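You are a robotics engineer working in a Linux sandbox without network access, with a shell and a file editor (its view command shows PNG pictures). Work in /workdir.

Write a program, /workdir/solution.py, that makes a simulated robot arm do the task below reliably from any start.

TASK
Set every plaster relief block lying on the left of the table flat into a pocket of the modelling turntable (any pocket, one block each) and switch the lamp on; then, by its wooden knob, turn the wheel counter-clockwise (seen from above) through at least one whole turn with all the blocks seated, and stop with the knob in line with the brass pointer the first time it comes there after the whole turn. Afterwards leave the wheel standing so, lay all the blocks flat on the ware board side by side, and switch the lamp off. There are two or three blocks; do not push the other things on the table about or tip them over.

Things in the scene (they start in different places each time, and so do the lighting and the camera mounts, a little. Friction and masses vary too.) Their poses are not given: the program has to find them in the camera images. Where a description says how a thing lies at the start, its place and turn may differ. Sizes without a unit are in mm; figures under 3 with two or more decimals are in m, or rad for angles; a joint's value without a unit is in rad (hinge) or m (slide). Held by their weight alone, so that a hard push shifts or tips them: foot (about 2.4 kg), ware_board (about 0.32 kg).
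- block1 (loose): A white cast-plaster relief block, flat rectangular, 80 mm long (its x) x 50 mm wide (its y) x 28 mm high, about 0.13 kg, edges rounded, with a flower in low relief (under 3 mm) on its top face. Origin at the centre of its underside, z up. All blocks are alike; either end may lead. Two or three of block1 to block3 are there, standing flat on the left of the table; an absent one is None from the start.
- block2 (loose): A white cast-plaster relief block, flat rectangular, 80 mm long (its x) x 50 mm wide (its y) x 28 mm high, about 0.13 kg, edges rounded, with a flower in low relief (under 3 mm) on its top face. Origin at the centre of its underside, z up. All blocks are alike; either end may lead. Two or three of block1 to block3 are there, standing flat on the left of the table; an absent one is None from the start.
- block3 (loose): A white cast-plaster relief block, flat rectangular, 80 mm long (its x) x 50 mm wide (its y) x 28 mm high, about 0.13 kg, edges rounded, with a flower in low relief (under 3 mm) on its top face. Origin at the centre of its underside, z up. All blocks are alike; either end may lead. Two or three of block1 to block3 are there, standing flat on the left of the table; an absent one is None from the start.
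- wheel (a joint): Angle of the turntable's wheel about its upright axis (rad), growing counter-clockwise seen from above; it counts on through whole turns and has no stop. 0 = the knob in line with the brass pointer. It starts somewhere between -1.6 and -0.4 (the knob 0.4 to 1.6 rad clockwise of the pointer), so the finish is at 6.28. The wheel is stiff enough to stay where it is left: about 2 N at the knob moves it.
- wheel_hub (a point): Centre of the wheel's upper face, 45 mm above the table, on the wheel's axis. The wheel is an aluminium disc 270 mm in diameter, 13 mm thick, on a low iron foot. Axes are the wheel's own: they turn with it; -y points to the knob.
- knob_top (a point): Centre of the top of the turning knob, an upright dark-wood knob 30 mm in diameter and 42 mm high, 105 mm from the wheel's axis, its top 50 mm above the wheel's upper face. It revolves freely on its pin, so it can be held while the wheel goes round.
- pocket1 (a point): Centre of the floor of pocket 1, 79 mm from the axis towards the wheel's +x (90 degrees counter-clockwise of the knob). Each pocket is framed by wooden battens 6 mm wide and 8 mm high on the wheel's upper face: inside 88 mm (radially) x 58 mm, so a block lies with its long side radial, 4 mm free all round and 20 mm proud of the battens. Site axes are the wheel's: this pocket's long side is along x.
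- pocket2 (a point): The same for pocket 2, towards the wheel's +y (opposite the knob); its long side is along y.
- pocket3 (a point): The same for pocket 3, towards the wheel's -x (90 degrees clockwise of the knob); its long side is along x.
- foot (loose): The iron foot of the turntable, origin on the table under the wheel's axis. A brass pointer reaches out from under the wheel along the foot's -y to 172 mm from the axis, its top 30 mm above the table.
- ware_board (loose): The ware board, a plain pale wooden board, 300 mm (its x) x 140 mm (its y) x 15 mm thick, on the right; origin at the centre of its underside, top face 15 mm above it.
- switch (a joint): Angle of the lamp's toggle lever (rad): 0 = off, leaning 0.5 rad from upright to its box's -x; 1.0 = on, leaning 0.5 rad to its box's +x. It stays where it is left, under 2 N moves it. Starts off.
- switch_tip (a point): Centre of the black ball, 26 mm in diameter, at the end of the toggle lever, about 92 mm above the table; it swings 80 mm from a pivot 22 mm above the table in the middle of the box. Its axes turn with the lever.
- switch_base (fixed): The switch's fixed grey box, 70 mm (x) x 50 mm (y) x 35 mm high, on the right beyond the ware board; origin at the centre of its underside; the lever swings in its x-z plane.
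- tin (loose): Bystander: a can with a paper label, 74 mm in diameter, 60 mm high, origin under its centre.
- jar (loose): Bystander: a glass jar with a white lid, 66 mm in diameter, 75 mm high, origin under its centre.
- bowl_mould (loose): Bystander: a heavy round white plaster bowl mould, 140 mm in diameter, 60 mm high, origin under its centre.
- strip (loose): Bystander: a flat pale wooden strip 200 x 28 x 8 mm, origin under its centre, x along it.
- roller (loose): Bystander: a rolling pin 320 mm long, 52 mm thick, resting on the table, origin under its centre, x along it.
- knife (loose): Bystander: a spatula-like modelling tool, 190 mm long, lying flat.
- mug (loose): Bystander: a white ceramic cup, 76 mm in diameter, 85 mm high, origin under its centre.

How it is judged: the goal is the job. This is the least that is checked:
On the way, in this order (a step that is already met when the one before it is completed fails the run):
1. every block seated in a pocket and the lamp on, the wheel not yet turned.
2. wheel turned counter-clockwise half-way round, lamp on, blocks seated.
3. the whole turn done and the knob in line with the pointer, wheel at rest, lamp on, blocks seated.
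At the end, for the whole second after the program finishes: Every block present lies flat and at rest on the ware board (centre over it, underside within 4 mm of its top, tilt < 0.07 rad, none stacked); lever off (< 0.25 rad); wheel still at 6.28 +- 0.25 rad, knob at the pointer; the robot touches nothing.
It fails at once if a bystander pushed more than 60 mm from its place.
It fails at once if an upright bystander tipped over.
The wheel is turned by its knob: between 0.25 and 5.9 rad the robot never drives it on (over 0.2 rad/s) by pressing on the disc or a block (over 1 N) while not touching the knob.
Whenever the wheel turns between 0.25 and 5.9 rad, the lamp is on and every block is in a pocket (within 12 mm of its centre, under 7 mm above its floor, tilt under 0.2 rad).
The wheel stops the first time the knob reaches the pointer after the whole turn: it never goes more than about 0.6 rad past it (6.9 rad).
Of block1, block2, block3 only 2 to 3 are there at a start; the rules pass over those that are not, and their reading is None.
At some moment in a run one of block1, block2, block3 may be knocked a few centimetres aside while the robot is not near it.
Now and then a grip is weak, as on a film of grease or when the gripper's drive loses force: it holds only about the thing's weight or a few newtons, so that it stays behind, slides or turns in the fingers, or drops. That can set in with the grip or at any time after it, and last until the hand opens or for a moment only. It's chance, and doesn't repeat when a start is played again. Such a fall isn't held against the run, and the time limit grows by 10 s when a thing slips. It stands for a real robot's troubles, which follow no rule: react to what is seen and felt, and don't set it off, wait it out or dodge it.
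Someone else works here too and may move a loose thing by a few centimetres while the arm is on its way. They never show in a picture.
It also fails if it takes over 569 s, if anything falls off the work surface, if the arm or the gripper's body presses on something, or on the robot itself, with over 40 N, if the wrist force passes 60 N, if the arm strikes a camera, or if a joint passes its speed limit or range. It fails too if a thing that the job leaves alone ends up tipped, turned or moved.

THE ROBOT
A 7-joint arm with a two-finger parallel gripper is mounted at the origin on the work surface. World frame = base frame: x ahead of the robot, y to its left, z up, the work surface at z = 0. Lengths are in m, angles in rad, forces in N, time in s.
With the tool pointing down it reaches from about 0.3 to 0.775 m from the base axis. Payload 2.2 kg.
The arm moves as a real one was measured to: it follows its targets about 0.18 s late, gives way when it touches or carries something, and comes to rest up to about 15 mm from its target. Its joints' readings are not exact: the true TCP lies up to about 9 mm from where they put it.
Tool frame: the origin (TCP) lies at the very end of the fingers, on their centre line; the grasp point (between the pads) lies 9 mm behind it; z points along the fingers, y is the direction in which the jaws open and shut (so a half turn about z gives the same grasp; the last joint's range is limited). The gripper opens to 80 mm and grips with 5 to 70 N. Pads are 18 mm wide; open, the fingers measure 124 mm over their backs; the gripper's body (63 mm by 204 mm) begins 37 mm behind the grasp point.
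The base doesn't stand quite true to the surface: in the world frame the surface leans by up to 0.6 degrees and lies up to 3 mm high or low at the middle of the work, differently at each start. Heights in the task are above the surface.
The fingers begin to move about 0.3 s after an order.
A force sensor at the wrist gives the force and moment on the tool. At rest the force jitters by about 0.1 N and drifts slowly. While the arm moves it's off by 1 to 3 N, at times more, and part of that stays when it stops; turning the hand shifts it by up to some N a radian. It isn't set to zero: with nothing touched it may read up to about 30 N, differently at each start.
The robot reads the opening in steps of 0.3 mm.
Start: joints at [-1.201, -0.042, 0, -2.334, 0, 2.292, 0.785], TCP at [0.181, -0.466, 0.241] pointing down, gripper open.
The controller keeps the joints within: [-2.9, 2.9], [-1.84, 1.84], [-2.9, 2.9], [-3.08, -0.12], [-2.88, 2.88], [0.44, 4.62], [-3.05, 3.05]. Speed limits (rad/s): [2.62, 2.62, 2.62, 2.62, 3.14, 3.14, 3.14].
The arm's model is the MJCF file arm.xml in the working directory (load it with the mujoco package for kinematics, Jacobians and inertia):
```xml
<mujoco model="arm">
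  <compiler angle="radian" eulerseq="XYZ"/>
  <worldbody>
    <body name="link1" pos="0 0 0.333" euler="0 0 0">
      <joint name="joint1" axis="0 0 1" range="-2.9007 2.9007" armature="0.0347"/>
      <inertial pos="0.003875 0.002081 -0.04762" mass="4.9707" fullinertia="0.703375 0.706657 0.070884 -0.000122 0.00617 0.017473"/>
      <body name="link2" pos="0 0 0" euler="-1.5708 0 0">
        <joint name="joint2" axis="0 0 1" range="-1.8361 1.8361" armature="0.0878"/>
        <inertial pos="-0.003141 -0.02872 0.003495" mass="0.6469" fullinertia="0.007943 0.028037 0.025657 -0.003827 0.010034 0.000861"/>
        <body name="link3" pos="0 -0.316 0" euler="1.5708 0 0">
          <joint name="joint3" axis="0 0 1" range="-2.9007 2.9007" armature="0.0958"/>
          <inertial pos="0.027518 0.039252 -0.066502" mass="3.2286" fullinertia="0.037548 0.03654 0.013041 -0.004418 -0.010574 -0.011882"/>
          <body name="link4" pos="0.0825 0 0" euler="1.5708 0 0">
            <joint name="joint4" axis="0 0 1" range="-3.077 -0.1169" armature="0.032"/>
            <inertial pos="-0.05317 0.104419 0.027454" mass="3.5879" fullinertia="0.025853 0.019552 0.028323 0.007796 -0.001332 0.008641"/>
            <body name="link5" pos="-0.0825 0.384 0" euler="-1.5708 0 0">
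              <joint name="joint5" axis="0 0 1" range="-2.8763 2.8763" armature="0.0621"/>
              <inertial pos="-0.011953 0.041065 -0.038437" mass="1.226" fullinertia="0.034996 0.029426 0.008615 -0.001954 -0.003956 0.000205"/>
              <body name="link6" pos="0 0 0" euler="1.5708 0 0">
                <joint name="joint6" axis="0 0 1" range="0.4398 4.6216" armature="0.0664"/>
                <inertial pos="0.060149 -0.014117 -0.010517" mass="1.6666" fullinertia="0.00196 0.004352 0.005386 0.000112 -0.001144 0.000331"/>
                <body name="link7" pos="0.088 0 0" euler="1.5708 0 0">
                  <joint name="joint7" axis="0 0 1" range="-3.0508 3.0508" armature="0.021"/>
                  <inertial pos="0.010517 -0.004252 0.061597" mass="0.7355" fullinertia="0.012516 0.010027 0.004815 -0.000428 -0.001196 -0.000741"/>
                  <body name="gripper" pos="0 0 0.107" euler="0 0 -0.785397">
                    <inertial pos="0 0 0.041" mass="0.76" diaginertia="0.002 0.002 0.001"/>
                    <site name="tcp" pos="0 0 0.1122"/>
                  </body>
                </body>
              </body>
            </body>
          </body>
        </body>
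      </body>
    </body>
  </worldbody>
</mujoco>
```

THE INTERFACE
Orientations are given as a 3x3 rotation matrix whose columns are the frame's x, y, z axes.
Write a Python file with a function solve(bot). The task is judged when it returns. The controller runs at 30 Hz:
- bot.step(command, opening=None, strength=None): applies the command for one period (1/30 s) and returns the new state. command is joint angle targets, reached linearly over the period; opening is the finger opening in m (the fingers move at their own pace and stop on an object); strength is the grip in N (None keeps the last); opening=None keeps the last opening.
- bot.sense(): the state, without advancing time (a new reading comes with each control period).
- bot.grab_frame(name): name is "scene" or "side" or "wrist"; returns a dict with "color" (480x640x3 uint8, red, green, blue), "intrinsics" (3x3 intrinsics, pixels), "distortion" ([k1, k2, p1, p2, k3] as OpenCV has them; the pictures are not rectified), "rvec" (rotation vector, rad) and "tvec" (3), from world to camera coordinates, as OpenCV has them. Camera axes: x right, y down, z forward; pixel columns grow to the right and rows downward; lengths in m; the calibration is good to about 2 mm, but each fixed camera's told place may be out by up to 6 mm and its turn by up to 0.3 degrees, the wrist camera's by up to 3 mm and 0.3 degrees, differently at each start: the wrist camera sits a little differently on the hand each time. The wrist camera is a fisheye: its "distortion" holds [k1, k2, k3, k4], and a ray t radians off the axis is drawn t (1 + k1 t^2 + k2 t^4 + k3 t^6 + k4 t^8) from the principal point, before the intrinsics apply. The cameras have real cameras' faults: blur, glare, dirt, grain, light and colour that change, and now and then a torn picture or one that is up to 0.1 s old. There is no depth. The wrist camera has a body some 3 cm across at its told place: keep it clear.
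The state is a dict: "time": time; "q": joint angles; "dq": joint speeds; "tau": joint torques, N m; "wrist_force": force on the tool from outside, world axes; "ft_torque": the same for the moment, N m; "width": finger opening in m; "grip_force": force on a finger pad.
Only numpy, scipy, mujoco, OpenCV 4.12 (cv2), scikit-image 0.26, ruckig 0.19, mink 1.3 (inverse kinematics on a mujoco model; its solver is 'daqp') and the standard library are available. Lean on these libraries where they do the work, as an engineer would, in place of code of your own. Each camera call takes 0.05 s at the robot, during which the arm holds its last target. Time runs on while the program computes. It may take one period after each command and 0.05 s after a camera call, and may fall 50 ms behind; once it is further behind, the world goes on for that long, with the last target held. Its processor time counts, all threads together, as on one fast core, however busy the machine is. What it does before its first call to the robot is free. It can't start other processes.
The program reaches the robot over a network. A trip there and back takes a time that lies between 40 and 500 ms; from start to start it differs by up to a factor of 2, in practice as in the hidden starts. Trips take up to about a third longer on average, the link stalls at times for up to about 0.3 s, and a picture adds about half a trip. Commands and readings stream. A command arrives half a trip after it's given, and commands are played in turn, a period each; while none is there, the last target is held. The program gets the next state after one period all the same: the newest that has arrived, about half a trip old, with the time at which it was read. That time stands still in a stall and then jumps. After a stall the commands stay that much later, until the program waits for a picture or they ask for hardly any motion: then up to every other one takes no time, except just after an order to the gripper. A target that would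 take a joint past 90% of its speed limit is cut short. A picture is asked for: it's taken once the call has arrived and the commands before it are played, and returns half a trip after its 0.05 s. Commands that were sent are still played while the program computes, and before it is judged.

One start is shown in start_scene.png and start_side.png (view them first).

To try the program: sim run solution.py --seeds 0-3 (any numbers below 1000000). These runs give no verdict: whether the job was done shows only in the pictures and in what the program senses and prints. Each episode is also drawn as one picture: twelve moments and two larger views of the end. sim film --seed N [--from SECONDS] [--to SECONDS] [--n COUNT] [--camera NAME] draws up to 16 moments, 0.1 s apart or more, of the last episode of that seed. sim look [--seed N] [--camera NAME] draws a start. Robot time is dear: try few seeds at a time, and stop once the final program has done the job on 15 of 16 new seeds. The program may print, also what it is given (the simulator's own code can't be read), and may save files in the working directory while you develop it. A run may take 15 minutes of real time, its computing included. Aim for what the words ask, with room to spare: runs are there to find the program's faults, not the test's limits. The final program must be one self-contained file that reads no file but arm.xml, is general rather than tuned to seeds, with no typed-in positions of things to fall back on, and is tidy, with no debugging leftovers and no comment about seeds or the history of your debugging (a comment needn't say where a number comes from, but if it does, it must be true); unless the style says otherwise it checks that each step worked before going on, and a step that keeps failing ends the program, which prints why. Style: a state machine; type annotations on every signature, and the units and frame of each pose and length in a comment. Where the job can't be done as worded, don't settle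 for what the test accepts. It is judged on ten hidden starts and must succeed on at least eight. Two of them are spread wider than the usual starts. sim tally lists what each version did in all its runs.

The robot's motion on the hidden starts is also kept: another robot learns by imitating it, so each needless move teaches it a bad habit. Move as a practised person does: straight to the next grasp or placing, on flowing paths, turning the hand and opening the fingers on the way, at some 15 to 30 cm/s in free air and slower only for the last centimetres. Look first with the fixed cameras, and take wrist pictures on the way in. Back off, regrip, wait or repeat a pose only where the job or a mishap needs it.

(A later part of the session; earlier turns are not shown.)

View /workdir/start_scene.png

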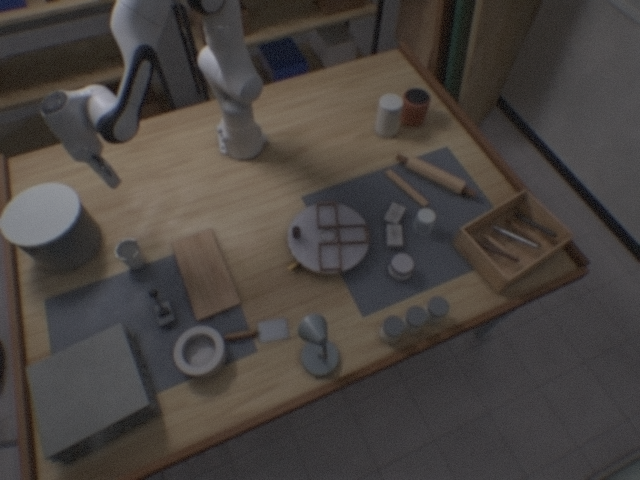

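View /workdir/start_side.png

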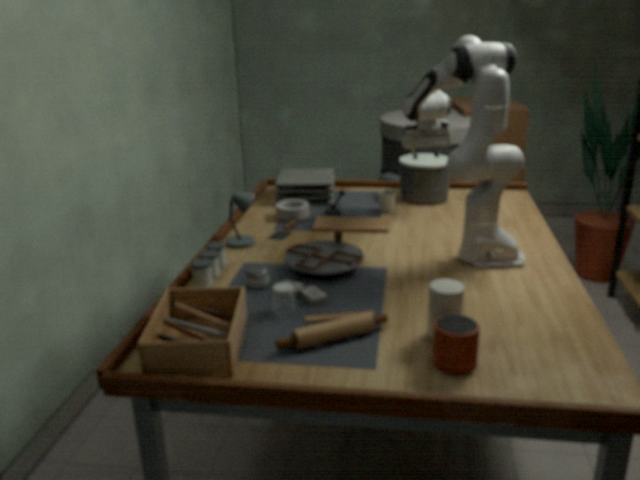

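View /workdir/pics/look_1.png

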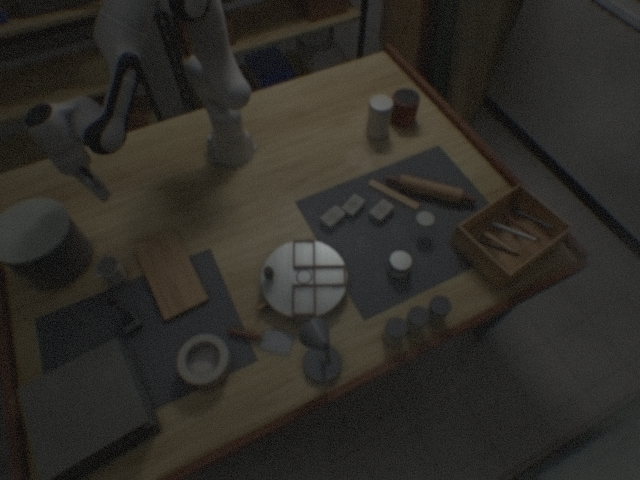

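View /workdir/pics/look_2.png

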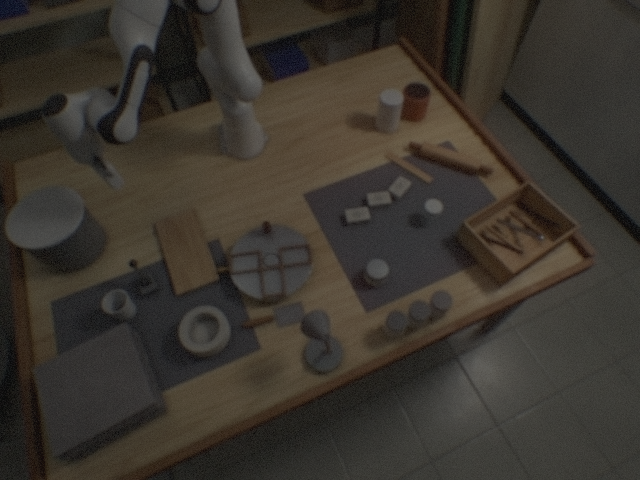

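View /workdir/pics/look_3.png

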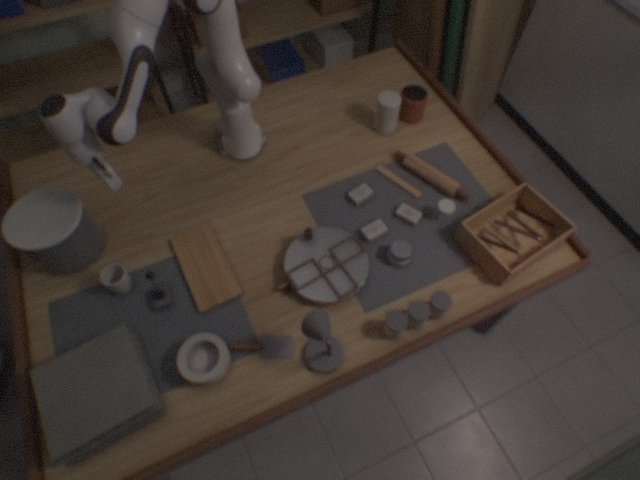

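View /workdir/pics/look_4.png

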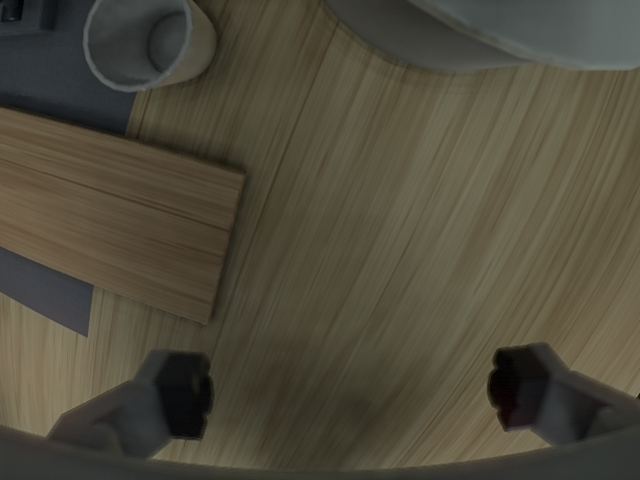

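```bash
cd /workdir; mkdir -p data dev; cat > dev/probe0.py <<'E'
import numpy as np, pickle, time, os
def solve(bot):
    out={'s':[bot.sense()],'f':[]}
    for n in ['scene','side','scene','side','scene','wrist']:
        f=bot.grab_frame(n); f['name']=n; out['f'].append(f); out['s'].append(bot.sense())
    print([round(s['time'],3) for s in out['s']])
    k=len([x for x in os.listdir('data') if x.startswith('p0_')])
    fn='data/p0_%d.pkl'%time.time_ns()
    print(fn)
    pickle.dump(out,open(fn,'wb'))
    if k==0:
        print(out['s'][0])
        for f in out['f'][:2]+out['f'][-1:]: print({k:v for k,v in f.items() if k!='color'})
E
time sim run dev/probe0.py --seeds 0-3; ls data pics
```

```text
seed 0: ran (6.6 s)
  peaks (forces smoothed over 0.04 s; joint_speed as a share of its limit): {'wrist_N': 0.05, 'joint_speed': 0.0}
  printed:
    [0.0, 0.583, 1.442, 2.4, 3.233, 4.208, 5.008]
    data/p0_1799217668833968462.pkl
seed 1: ran (6.17 s)
  peaks (forces smoothed over 0.04 s; joint_speed as a share of its limit): {'wrist_N': 0.05, 'joint_speed': 0.0}
  printed:
    [0.0, 0.55, 1.225, 2.192, 2.975, 3.767, 4.625]
    data/p0_1799217667343234206.pkl
    {'time': 0.0, 'q': array([-1.20109484e+00, -4.25484760e-02,  1.05782343e-04, -2.33762289e+00,
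            8.51014720e-06,  2.29246150e+00,  7.85387238e-01]), 'dq': array([-1.64128112e-03, -2.44831721e-05,  1.79922779e-03,  8.88085017e-04,
            8.51886866e-04,  1.49095117e-03,  9.01308196e-04]), 'tau': array([  0.20181137, -26.80483436,   0.1934556 ,  21.15689907,
             0.4811569 ,   2.38603981,   0.08173748]), 'wrist_force': array([  2.66788023, -16.58673729,  -7.57843601]), 'ft_torque': array([ 0.03602867, -0.00796929,  0.01972474]), 'grip_force': 0.0, 'width': 0.080388}
    {'intrinsics': array([[429.8,   0. , 320.5],
           [  0. , 429.6, 239.9],
           [  0. ,   0. ,   1. ]]), 'distortion': array([-0.028 ,  0.0185,  0.    ,  0.    ,  0.    ]), 'rvec': array([ 2.24023347,  1.38661463, -0.39733018]), 'tvec': array([-0.33330302, -0.33291543,  1.64757133]), 'name': 'scene'}
    {'intrinsics': array([[606.26666667,   0.        , 319.56666667],
           [  0.        , 605.74666667, 234.35333333],
           [  0.        ,   0.        ,   1.        ]]), 'distortion': array([0., 0., 0., 0., 0.]), 'rvec': array([ 0.17715729, -2.51251887,  1.71489476]), 'tvec': array([0.55664617, 0.06738431, 2.09767259]), 'name': 'side'}
    {'intrinsics': array([[419.3,   0. , 319.5],
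           [  0. , 419. , 239.5],
           [  0. ,   0. ,   1. ]]), 'distortion': array([-0.012,  0.   ,  0.   ,  0.   ]), 'rvec': array([-0.55915518,  2.98902049,  0.49627157]), 'tvec': array([0.01164897, 0.43138542, 0.49877531]), 'name': 'wrist'}
seed 2: ran (5.97 s)
  peaks (forces smoothed over 0.04 s; joint_speed as a share of its limit): {'wrist_N': 0.07, 'joint_speed': 0.0}
  printed:
    [0.0, 0.525, 1.292, 2.058, 2.85, 3.592, 4.433]
    data/p0_1799217667770422202.pkl
seed 3: ran (5.7 s)
  peaks (forces smoothed over 0.04 s; joint_speed as a share of its limit): {'wrist_N': 0.07, 'joint_speed': 0.0}
  printed:
    [0.0, 0.5, 1.308, 2.017, 2.708, 3.417, 4.133]
    data/p0_1799217667639929215.pkl
4 run
data:
p0_1799217667343234206.pkl
p0_1799217667639929215.pkl
p0_1799217667770422202.pkl
p0_1799217668833968462.pkl

pics:
look_1.png
look_2.png
look_3.png
look_4.png

real	0m8.764s
user	0m0.033s
sys	0m0.000s
```

```bash
cd /workdir; cat > dev/common.py <<'E'
import numpy as np, cv2, pickle, glob, mujoco
from scipy.spatial.transform import Rotation as Rot
def proj(f,P):
    R=cv2.Rodrigues(np.array(f['rvec'],float))[0]; c=P@R.T+f['tvec']; K=f['intrinsics']; d=f['distortion']
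    x=c[...,0]/c[...,2]; y=c[...,1]/c[...,2]; r2=x*x+y*y
    if len(d)==4:
        r=np.sqrt(r2)+1e-12; t=np.arctan2(np.hypot(c[...,0],c[...,1]),c[...,2]); s=t*(1+d[0]*t**2)/r*np.sign(c[...,2])
    else: s=1+d[0]*r2+d[1]*r2*r2
    return np.stack([K[0,0]*x*s+K[0,2],K[1,1]*y*s+K[1,2]],-1)
def ortho(f,z,x0=0.15,x1=0.9,y0=-0.65,y1=0.65,res=0.001,img=None):
    xs=np.arange(x0,x1,res); ys=np.arange(y0,y1,res)
    X,Y=np.meshgrid(xs,ys,indexing='ij')
    uv=proj(f,np.stack([X,Y,np.full_like(X,z)],-1)).astype(np.float32)
    return cv2.remap(f['color'] if img is None else img,uv[...,0],uv[...,1],cv2.INTER_CUBIC)
def save(fn,im): cv2.imwrite(fn,np.clip(im,0,255).astype(np.uint8)[...,::-1])
def campos(f):
    R=cv2.Rodrigues(np.array(f['rvec'],float))[0]; return -R.T@f['tvec'],R.T
m=mujoco.MjModel.from_xml_path('/workdir/arm.xml'); d=mujoco.MjData(m)
def fk(q):
    d.qpos[:]=q; mujoco.mj_kinematics(m,d); return d.site_xpos[0].copy(),d.site_xmat[0].reshape(3,3).copy()
E
cat > dev/a.py <<'E'
from common import *
np.set_printoptions(precision=4,suppress=True)
ims=[]
for fn in sorted(glob.glob('../data/p0_*')):
    o=pickle.load(open(fn,'rb'))
    print(fn, campos(o['f'][0])[0],campos(o['f'][1])[0])
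    p,R=fk(o['s'][-1]['q']); c,Rc=campos(o['f'][-1]); print(R.T@(c-p)); print(R.T@Rc); print(R)
    f=o['f'][0]; im=ortho(f,0.02).astype(float); im*=110/im.mean(); ims.append(im)
save('../pics/a.png',np.vstack([np.hstack(ims[:2]),np.hstack(ims[2:4])]))
E
cd dev; python a.py
```

View /workdir/pics/a.png

```text
../data/p0_1799217667343234206.pkl [ 1.185  -0.222   1.2178] [0.2532 1.9895 0.8322]
[ 0.0705 -0.0118 -0.0926]
[[ 0.0001 -0.9471 -0.3208]
 [ 1.      0.      0.0003]
 [-0.0002 -0.3208  0.9471]]
[[ 0.3614 -0.9324 -0.0009]
 [-0.9324 -0.3614  0.0024]
 [-0.0025  0.     -1.    ]]
../data/p0_1799217667639929215.pkl [ 1.1782 -0.2141  1.2515] [0.2182 1.9962 0.8172]
[ 0.0705 -0.0118 -0.0926]
[[ 0.0002 -0.9472 -0.3207]
 [ 1.      0.0001  0.0003]
 [-0.0003 -0.3207  0.9472]]
[[ 0.3614 -0.9324 -0.0009]
 [-0.9324 -0.3614  0.0024]
 [-0.0026 -0.     -1.    ]]
../data/p0_1799217667770422202.pkl [ 1.1892 -0.2037  1.2457] [0.241  1.987  0.8648]
[ 0.0705 -0.0118 -0.0926]
[[ 0.0002 -0.9472 -0.3207]
 [ 1.      0.0001  0.0003]
 [-0.0002 -0.3207  0.9472]]
[[ 0.3614 -0.9324 -0.001 ]
 [-0.9324 -0.3614  0.0024]
 [-0.0026  0.     -1.    ]]
../data/p0_1799217668833968462.pkl [ 1.1723 -0.2083  1.2623] [0.2469 1.9701 0.8297]
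[ 0.0705 -0.0118 -0.0926]
[[ 0.0001 -0.9472 -0.3208]
 [ 1.      0.      0.0003]
 [-0.0002 -0.3208  0.9472]]
[[ 0.3614 -0.9324 -0.0009]
 [-0.9324 -0.3614  0.0024]
 [-0.0025  0.     -1.    ]]
```

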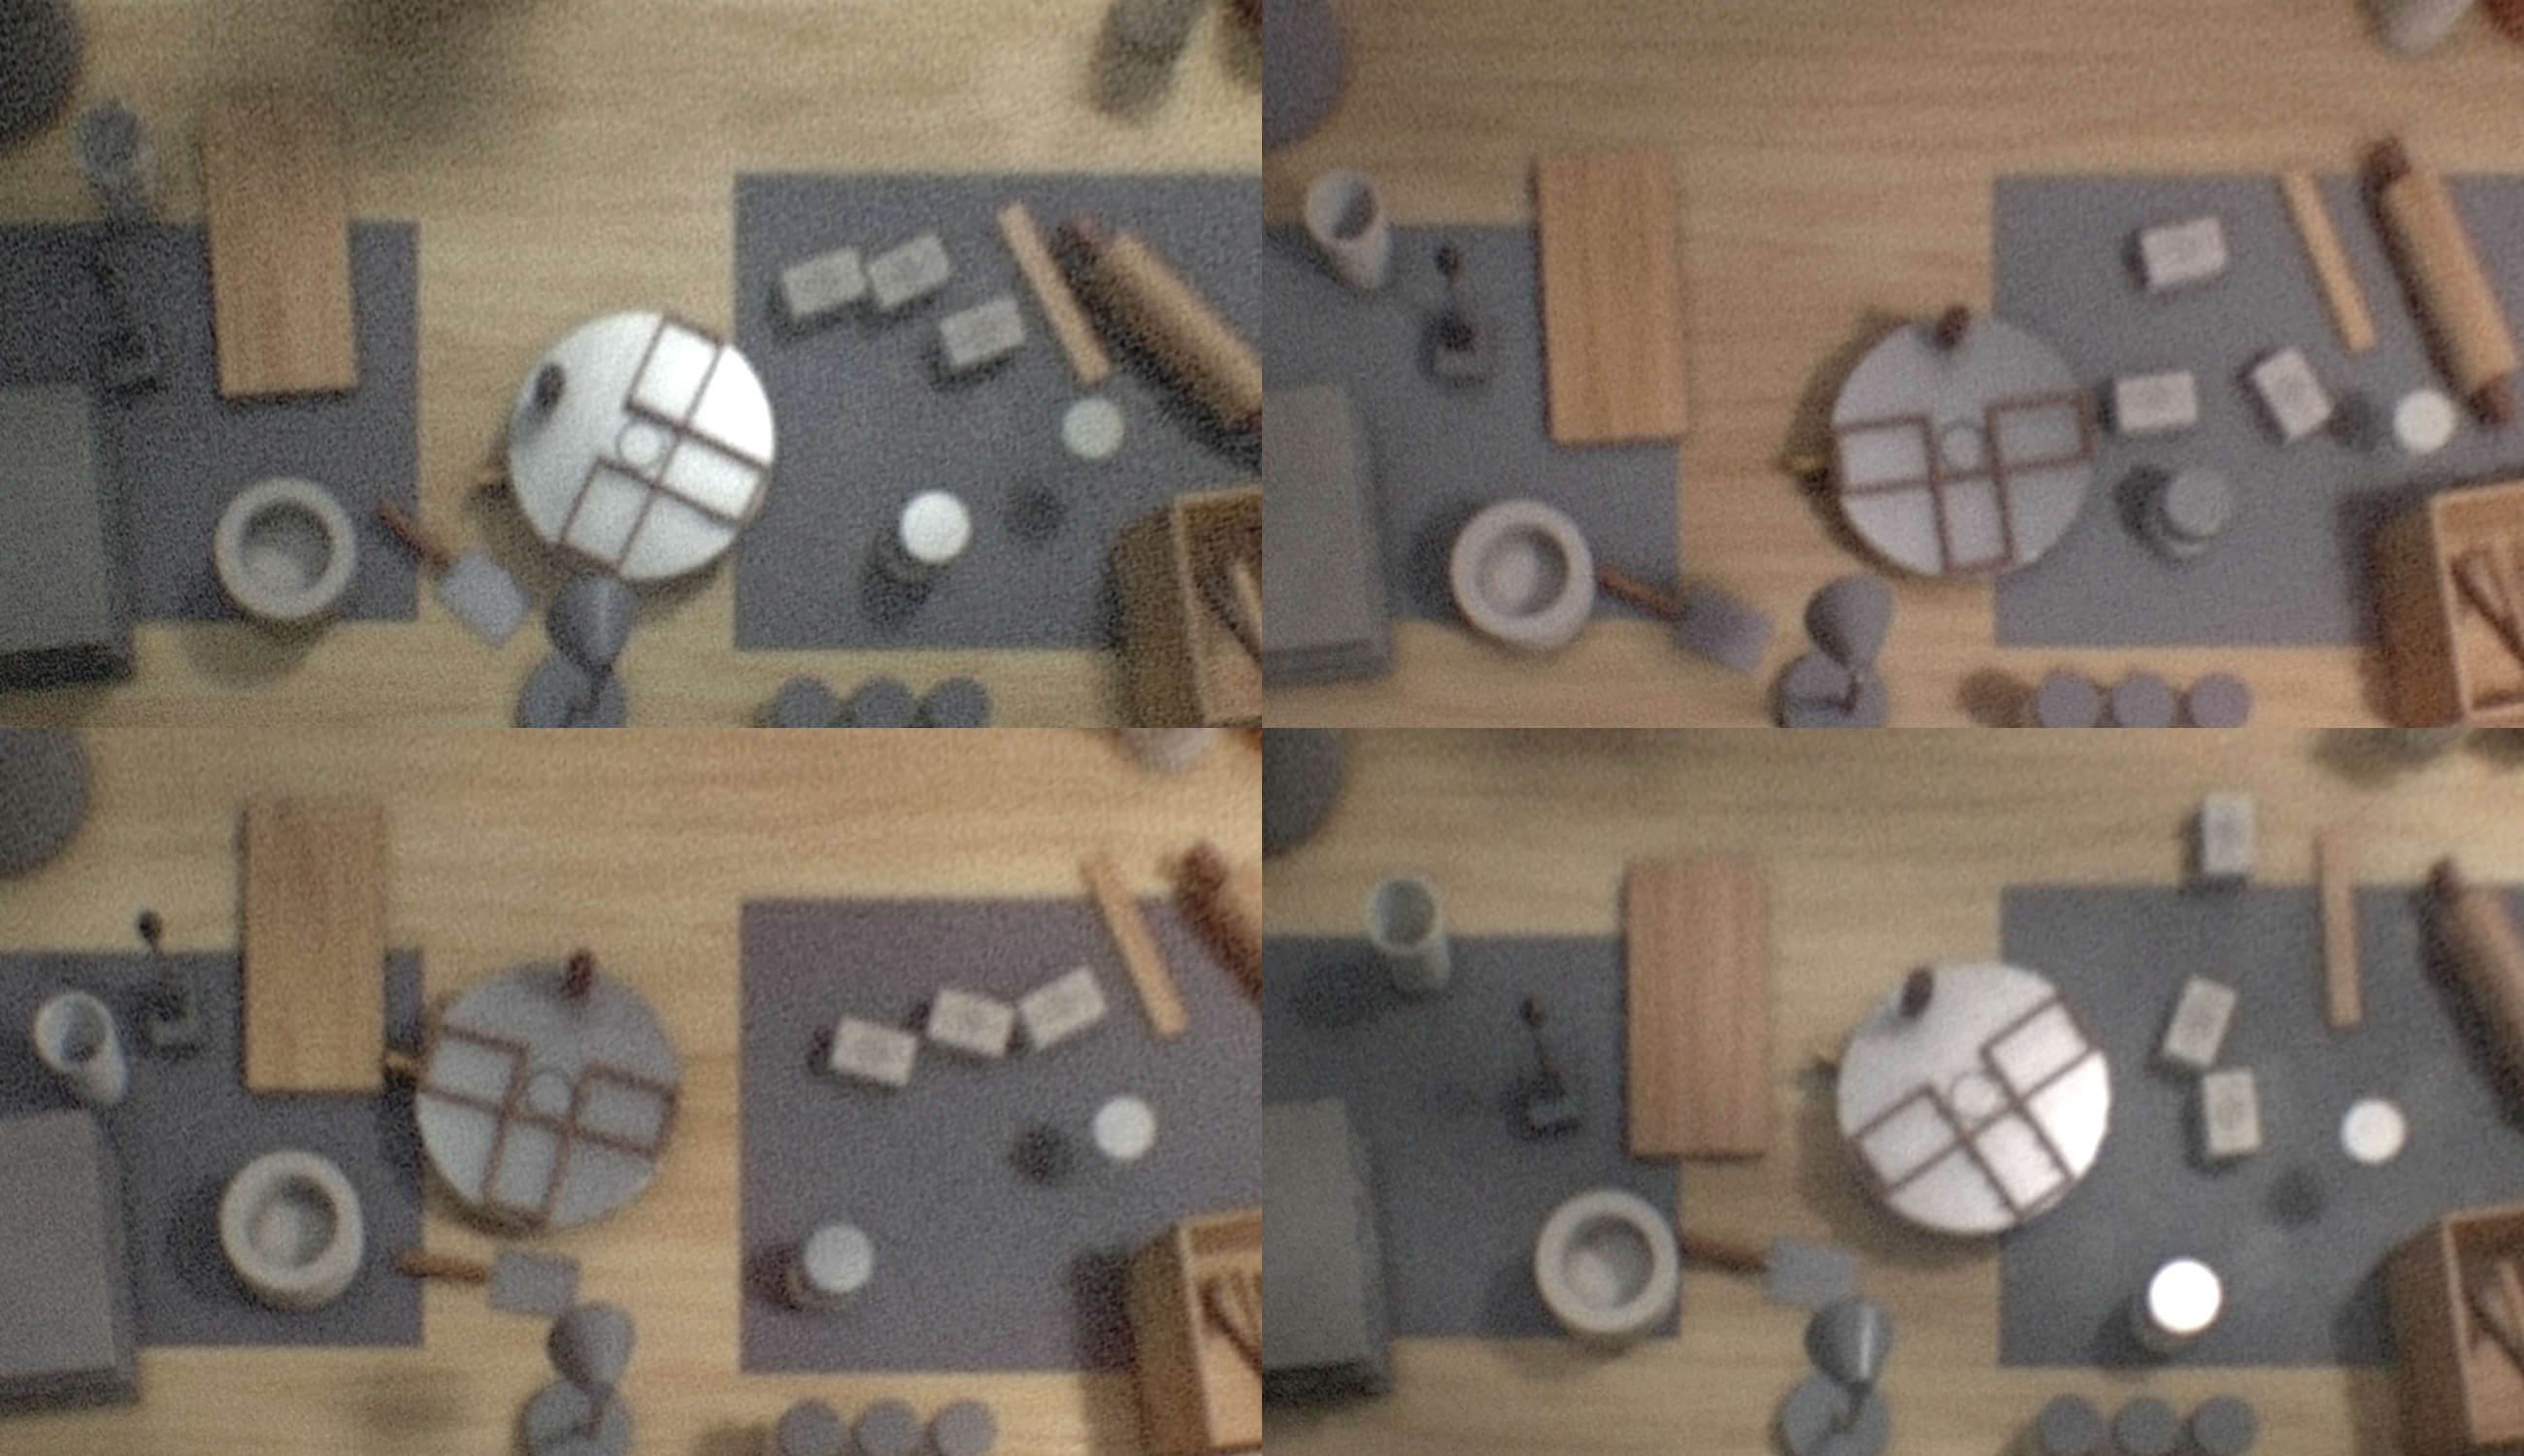

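```bash
cd /workdir; cd data; mv p0_1799217668833968462.pkl s0.pkl; mv p0_1799217667343234206.pkl s1.pkl; mv p0_1799217667770422202.pkl s2.pkl; mv p0_1799217667639929215.pkl s3.pkl; cd ..
cat > dev/probe0.py <<'E'
import numpy as np, pickle, time, os
def solve(bot):
    out={'s':[bot.sense()],'f':[]}
    for n in ['scene','side','scene']:
        f=bot.grab_frame(n); f['name']=n; out['f'].append(f); out['s'].append(bot.sense())
    fn='data/tmp_%d.pkl'%time.time_ns()
    print(round(out['s'][-1]['time'],2),'SAVED',fn)
    pickle.dump(out,open(fn,'wb'))
E
cat > dev/run.py <<'E'
import sys,subprocess,re,os
prog,seeds,pre=sys.argv[1:4]
o=subprocess.run(['sim','run',prog,'--seeds',seeds]+sys.argv[4:],capture_output=True,text=True,cwd='/workdir')
s=None
for l in (o.stdout+o.stderr).splitlines():
    m=re.match(r'seed (\d+)',l)
    if m: s=m.group(1)
    m=re.search(r'SAVED (\S+)',l)
    if m and os.path.exists('/workdir/'+m.group(1)): os.rename('/workdir/'+m.group(1),'/workdir/data/%s%s.pkl'%(pre,s))
    print(l)
E
python dev/run.py dev/probe0.py 4-27 s | grep SAVED | cut -c1-10 | tr '\n' ' '
cat > dev/a.py <<'E'
from common import *
for k in range(2):
  ims=[]
  for s in range(4+12*k,16+12*k):
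    o=pickle.load(open('../data/s%d.pkl'%s,'rb'))
    f=o['f'][0]; im=ortho(f,0.02,res=0.002,img=(f['color'].astype(np.float32)+o['f'][2]['color'])/2); im*=110/im.mean(); cv2.putText(im,str(s),(5,20),0,0.7,(255,0,0),2); ims.append(im)
  save('../pics/a%d.png'%k,np.vstack([np.hstack(ims[i:i+3]) for i in range(0,12,3)]))
E
cd dev; python a.py
```

View /workdir/pics/a0.png

View /workdir/pics/a1.png

```text
    1.58 S     2.3 SA     1.68 S     2.51 S     2.2 SA     2.33 S     2.38 S     1.98 S     2.49 S     1.67 S     2.01 S     2.27 S     1.71 S     2.27 S     2.3 SA     1.97 S     1.82 S     2.0 SA     1.52 S     2.01 S     2.37 S     2.21 S     2.47 S     2.34 S
```

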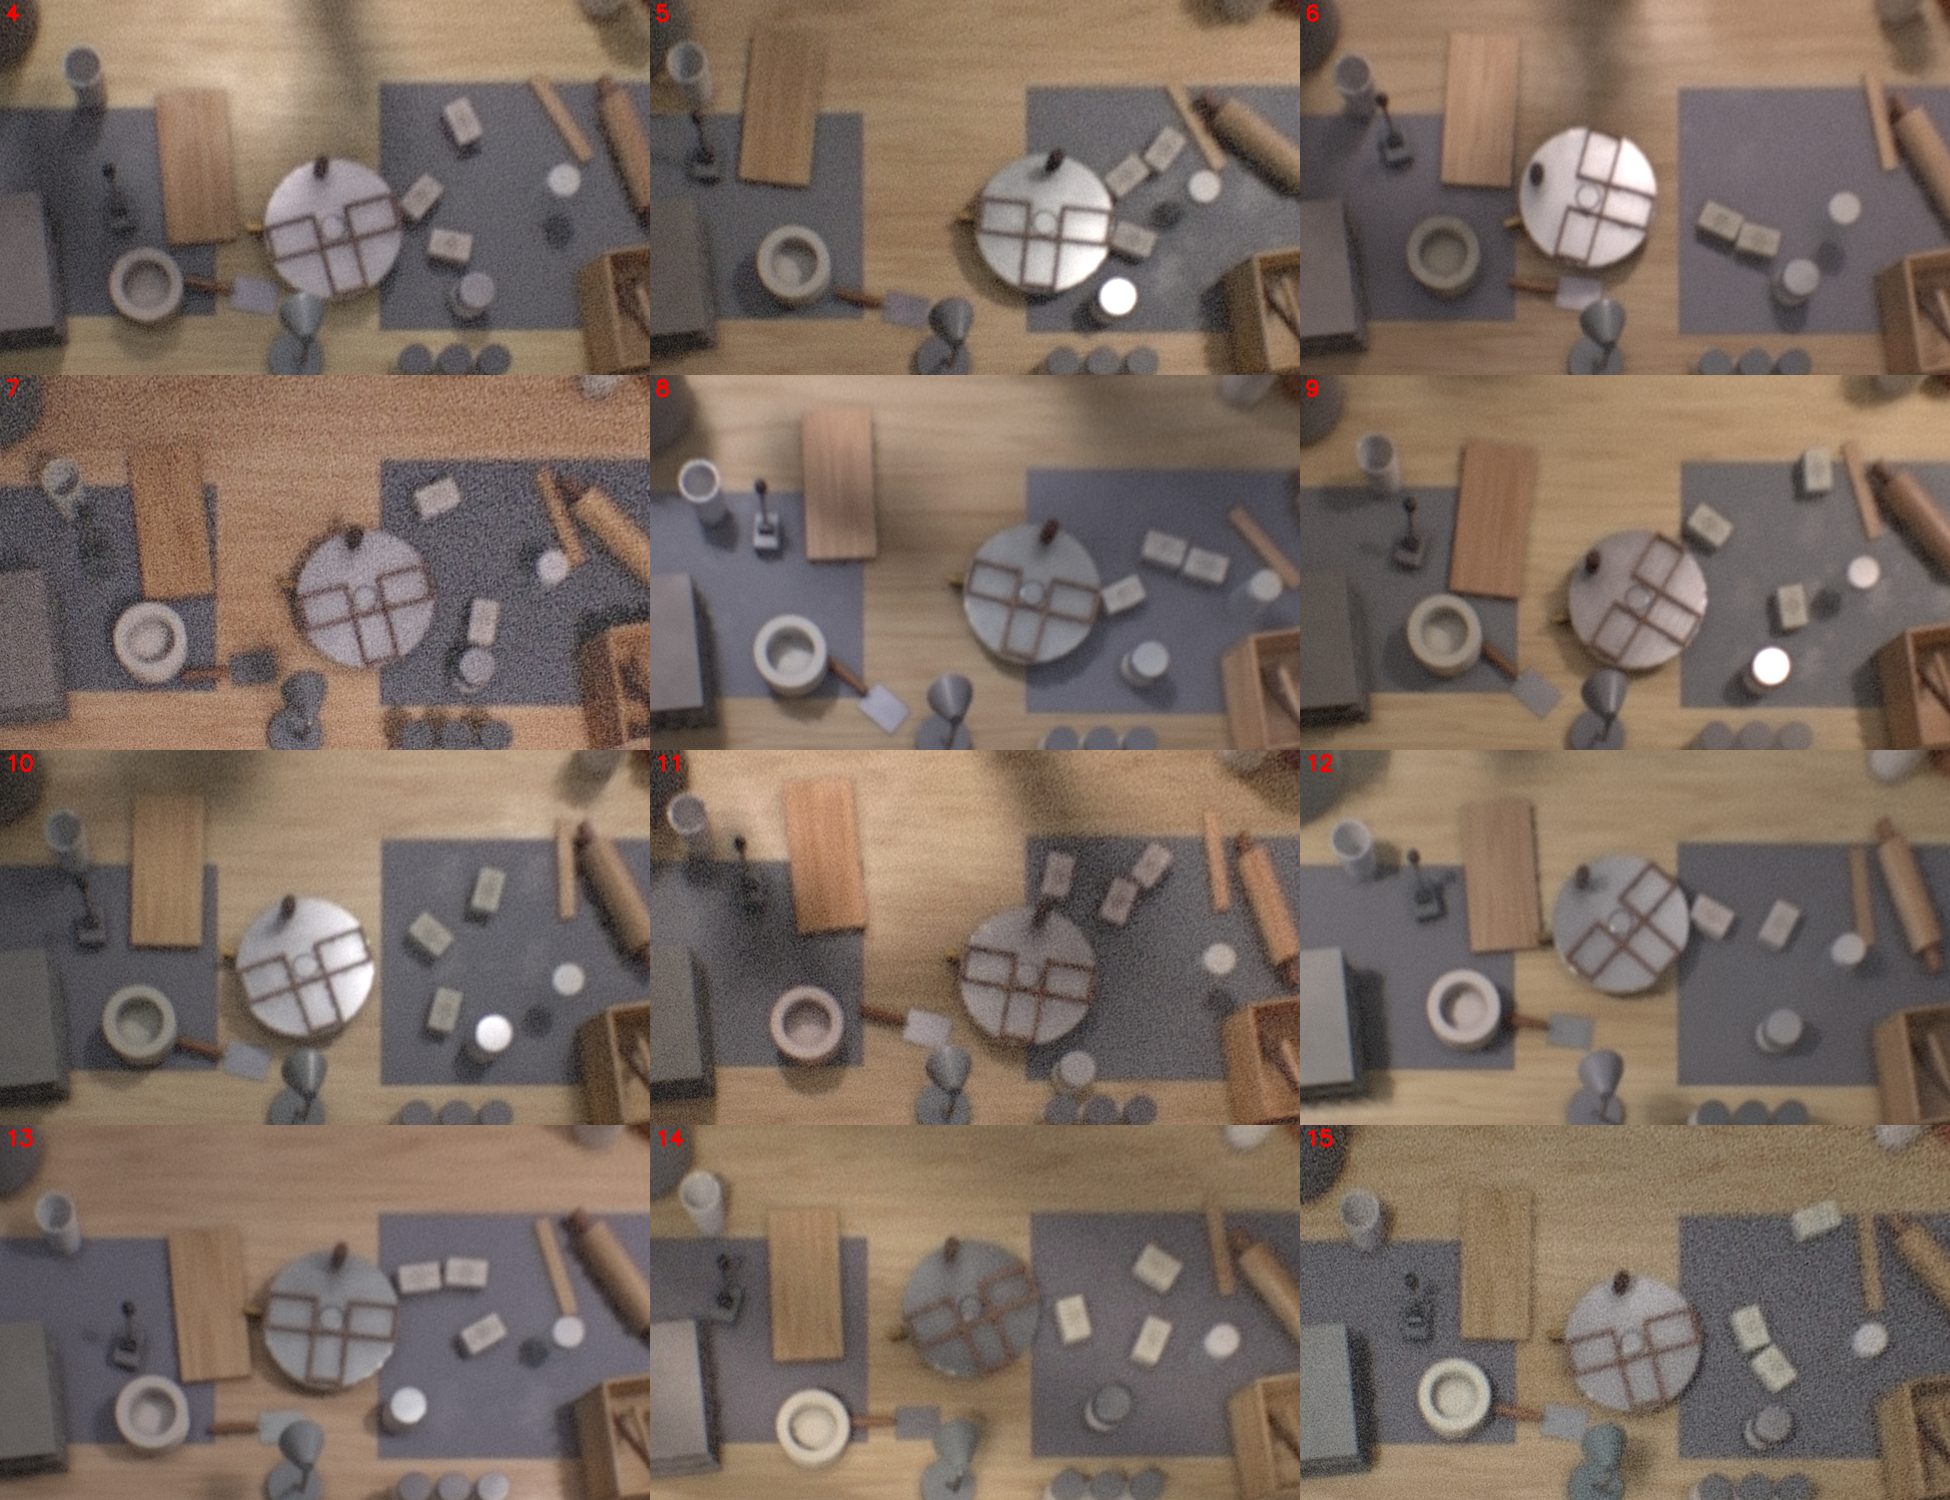

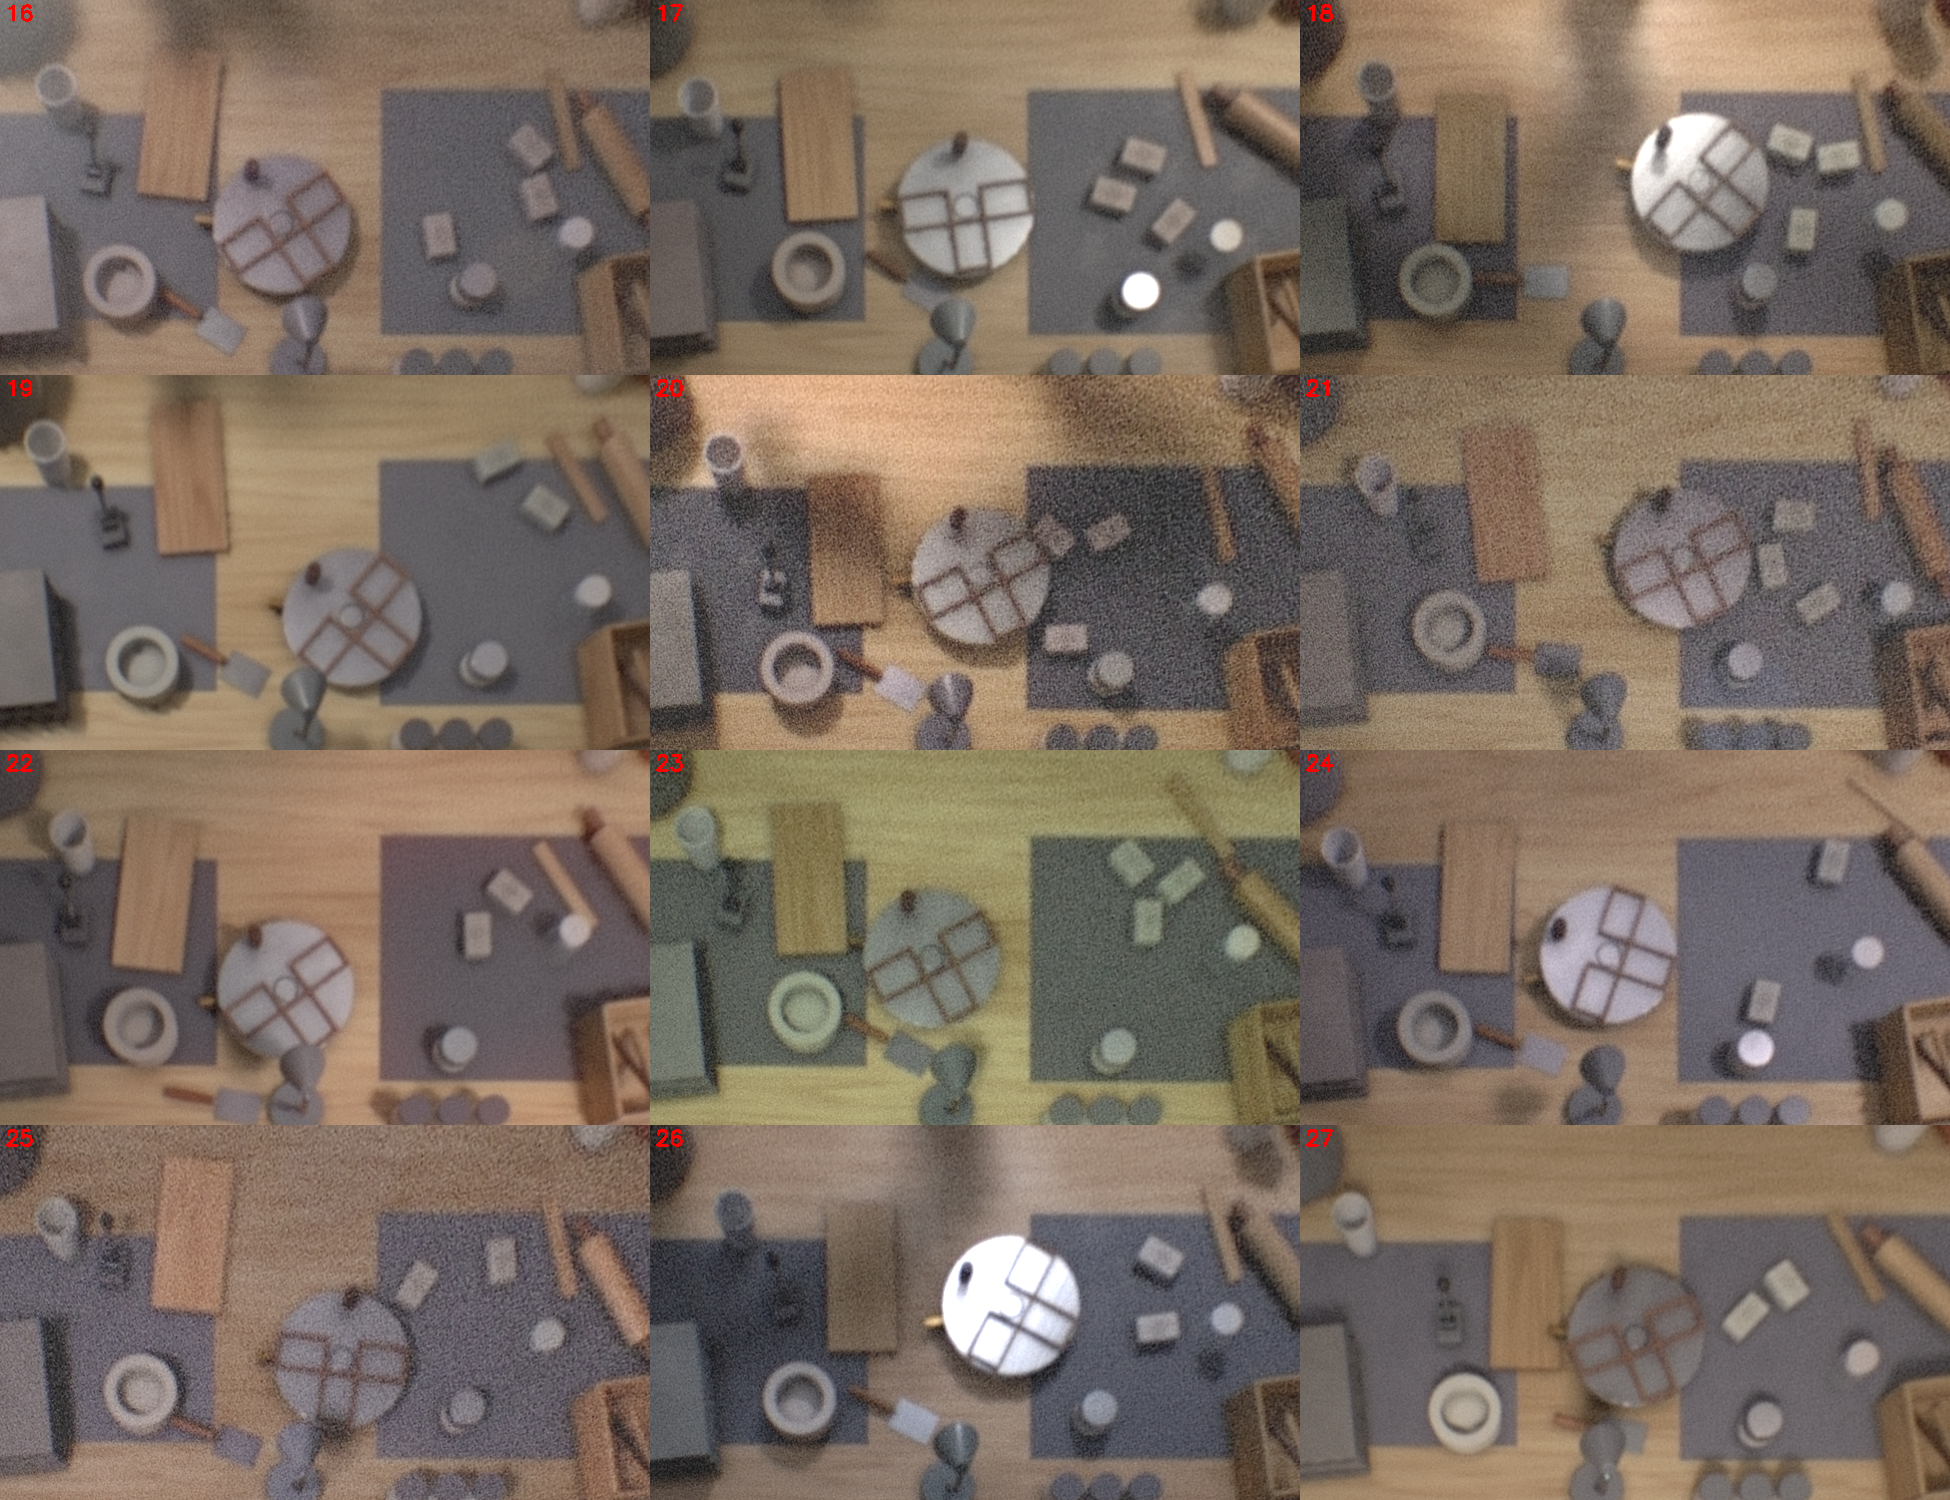

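```bash
cd /workdir/dev; cat > a.py <<'E'
from common import *
ims=[];im2=[]
for s in [7,21,20,13,26,11]:
    o=pickle.load(open('../data/s%d.pkl'%s,'rb'))
    a=(o['f'][0]['color'].astype(np.float32)+o['f'][2]['color'])/2
    print(s,a.mean(), (o['f'][0]['color'].astype(float)-o['f'][2]['color']).std()/1.41, o['f'][1]['color'].mean())
    a=cv2.resize(a[220:370,70:270],None,fx=3,fy=3,interpolation=cv2.INTER_CUBIC); a*=110/a.mean()
    b=o['f'][1]['color'].astype(np.float32); b=cv2.resize(b[160:310,220:420],None,fx=3,fy=3,interpolation=cv2.INTER_CUBIC); b*=110/b.mean()
    ims.append(np.vstack([a,b]))
save('../pics/a.png',np.vstack([np.hstack(ims[:3]),np.hstack(ims[3:])]))
E
python a.py
```

View /workdir/pics/a.png

```text
7 28.98037 5.173353694859018 118.01300564236111
21 30.301445 5.1054763430249155 76.76561848958333
20 28.211327 5.273187827211448 66.56109049479167
13 62.96745 3.197947942382061 55.45662543402778
26 37.35226 4.64881393639202 157.11970160590278
11 37.729504 4.51707485780321 104.90472764756944
```

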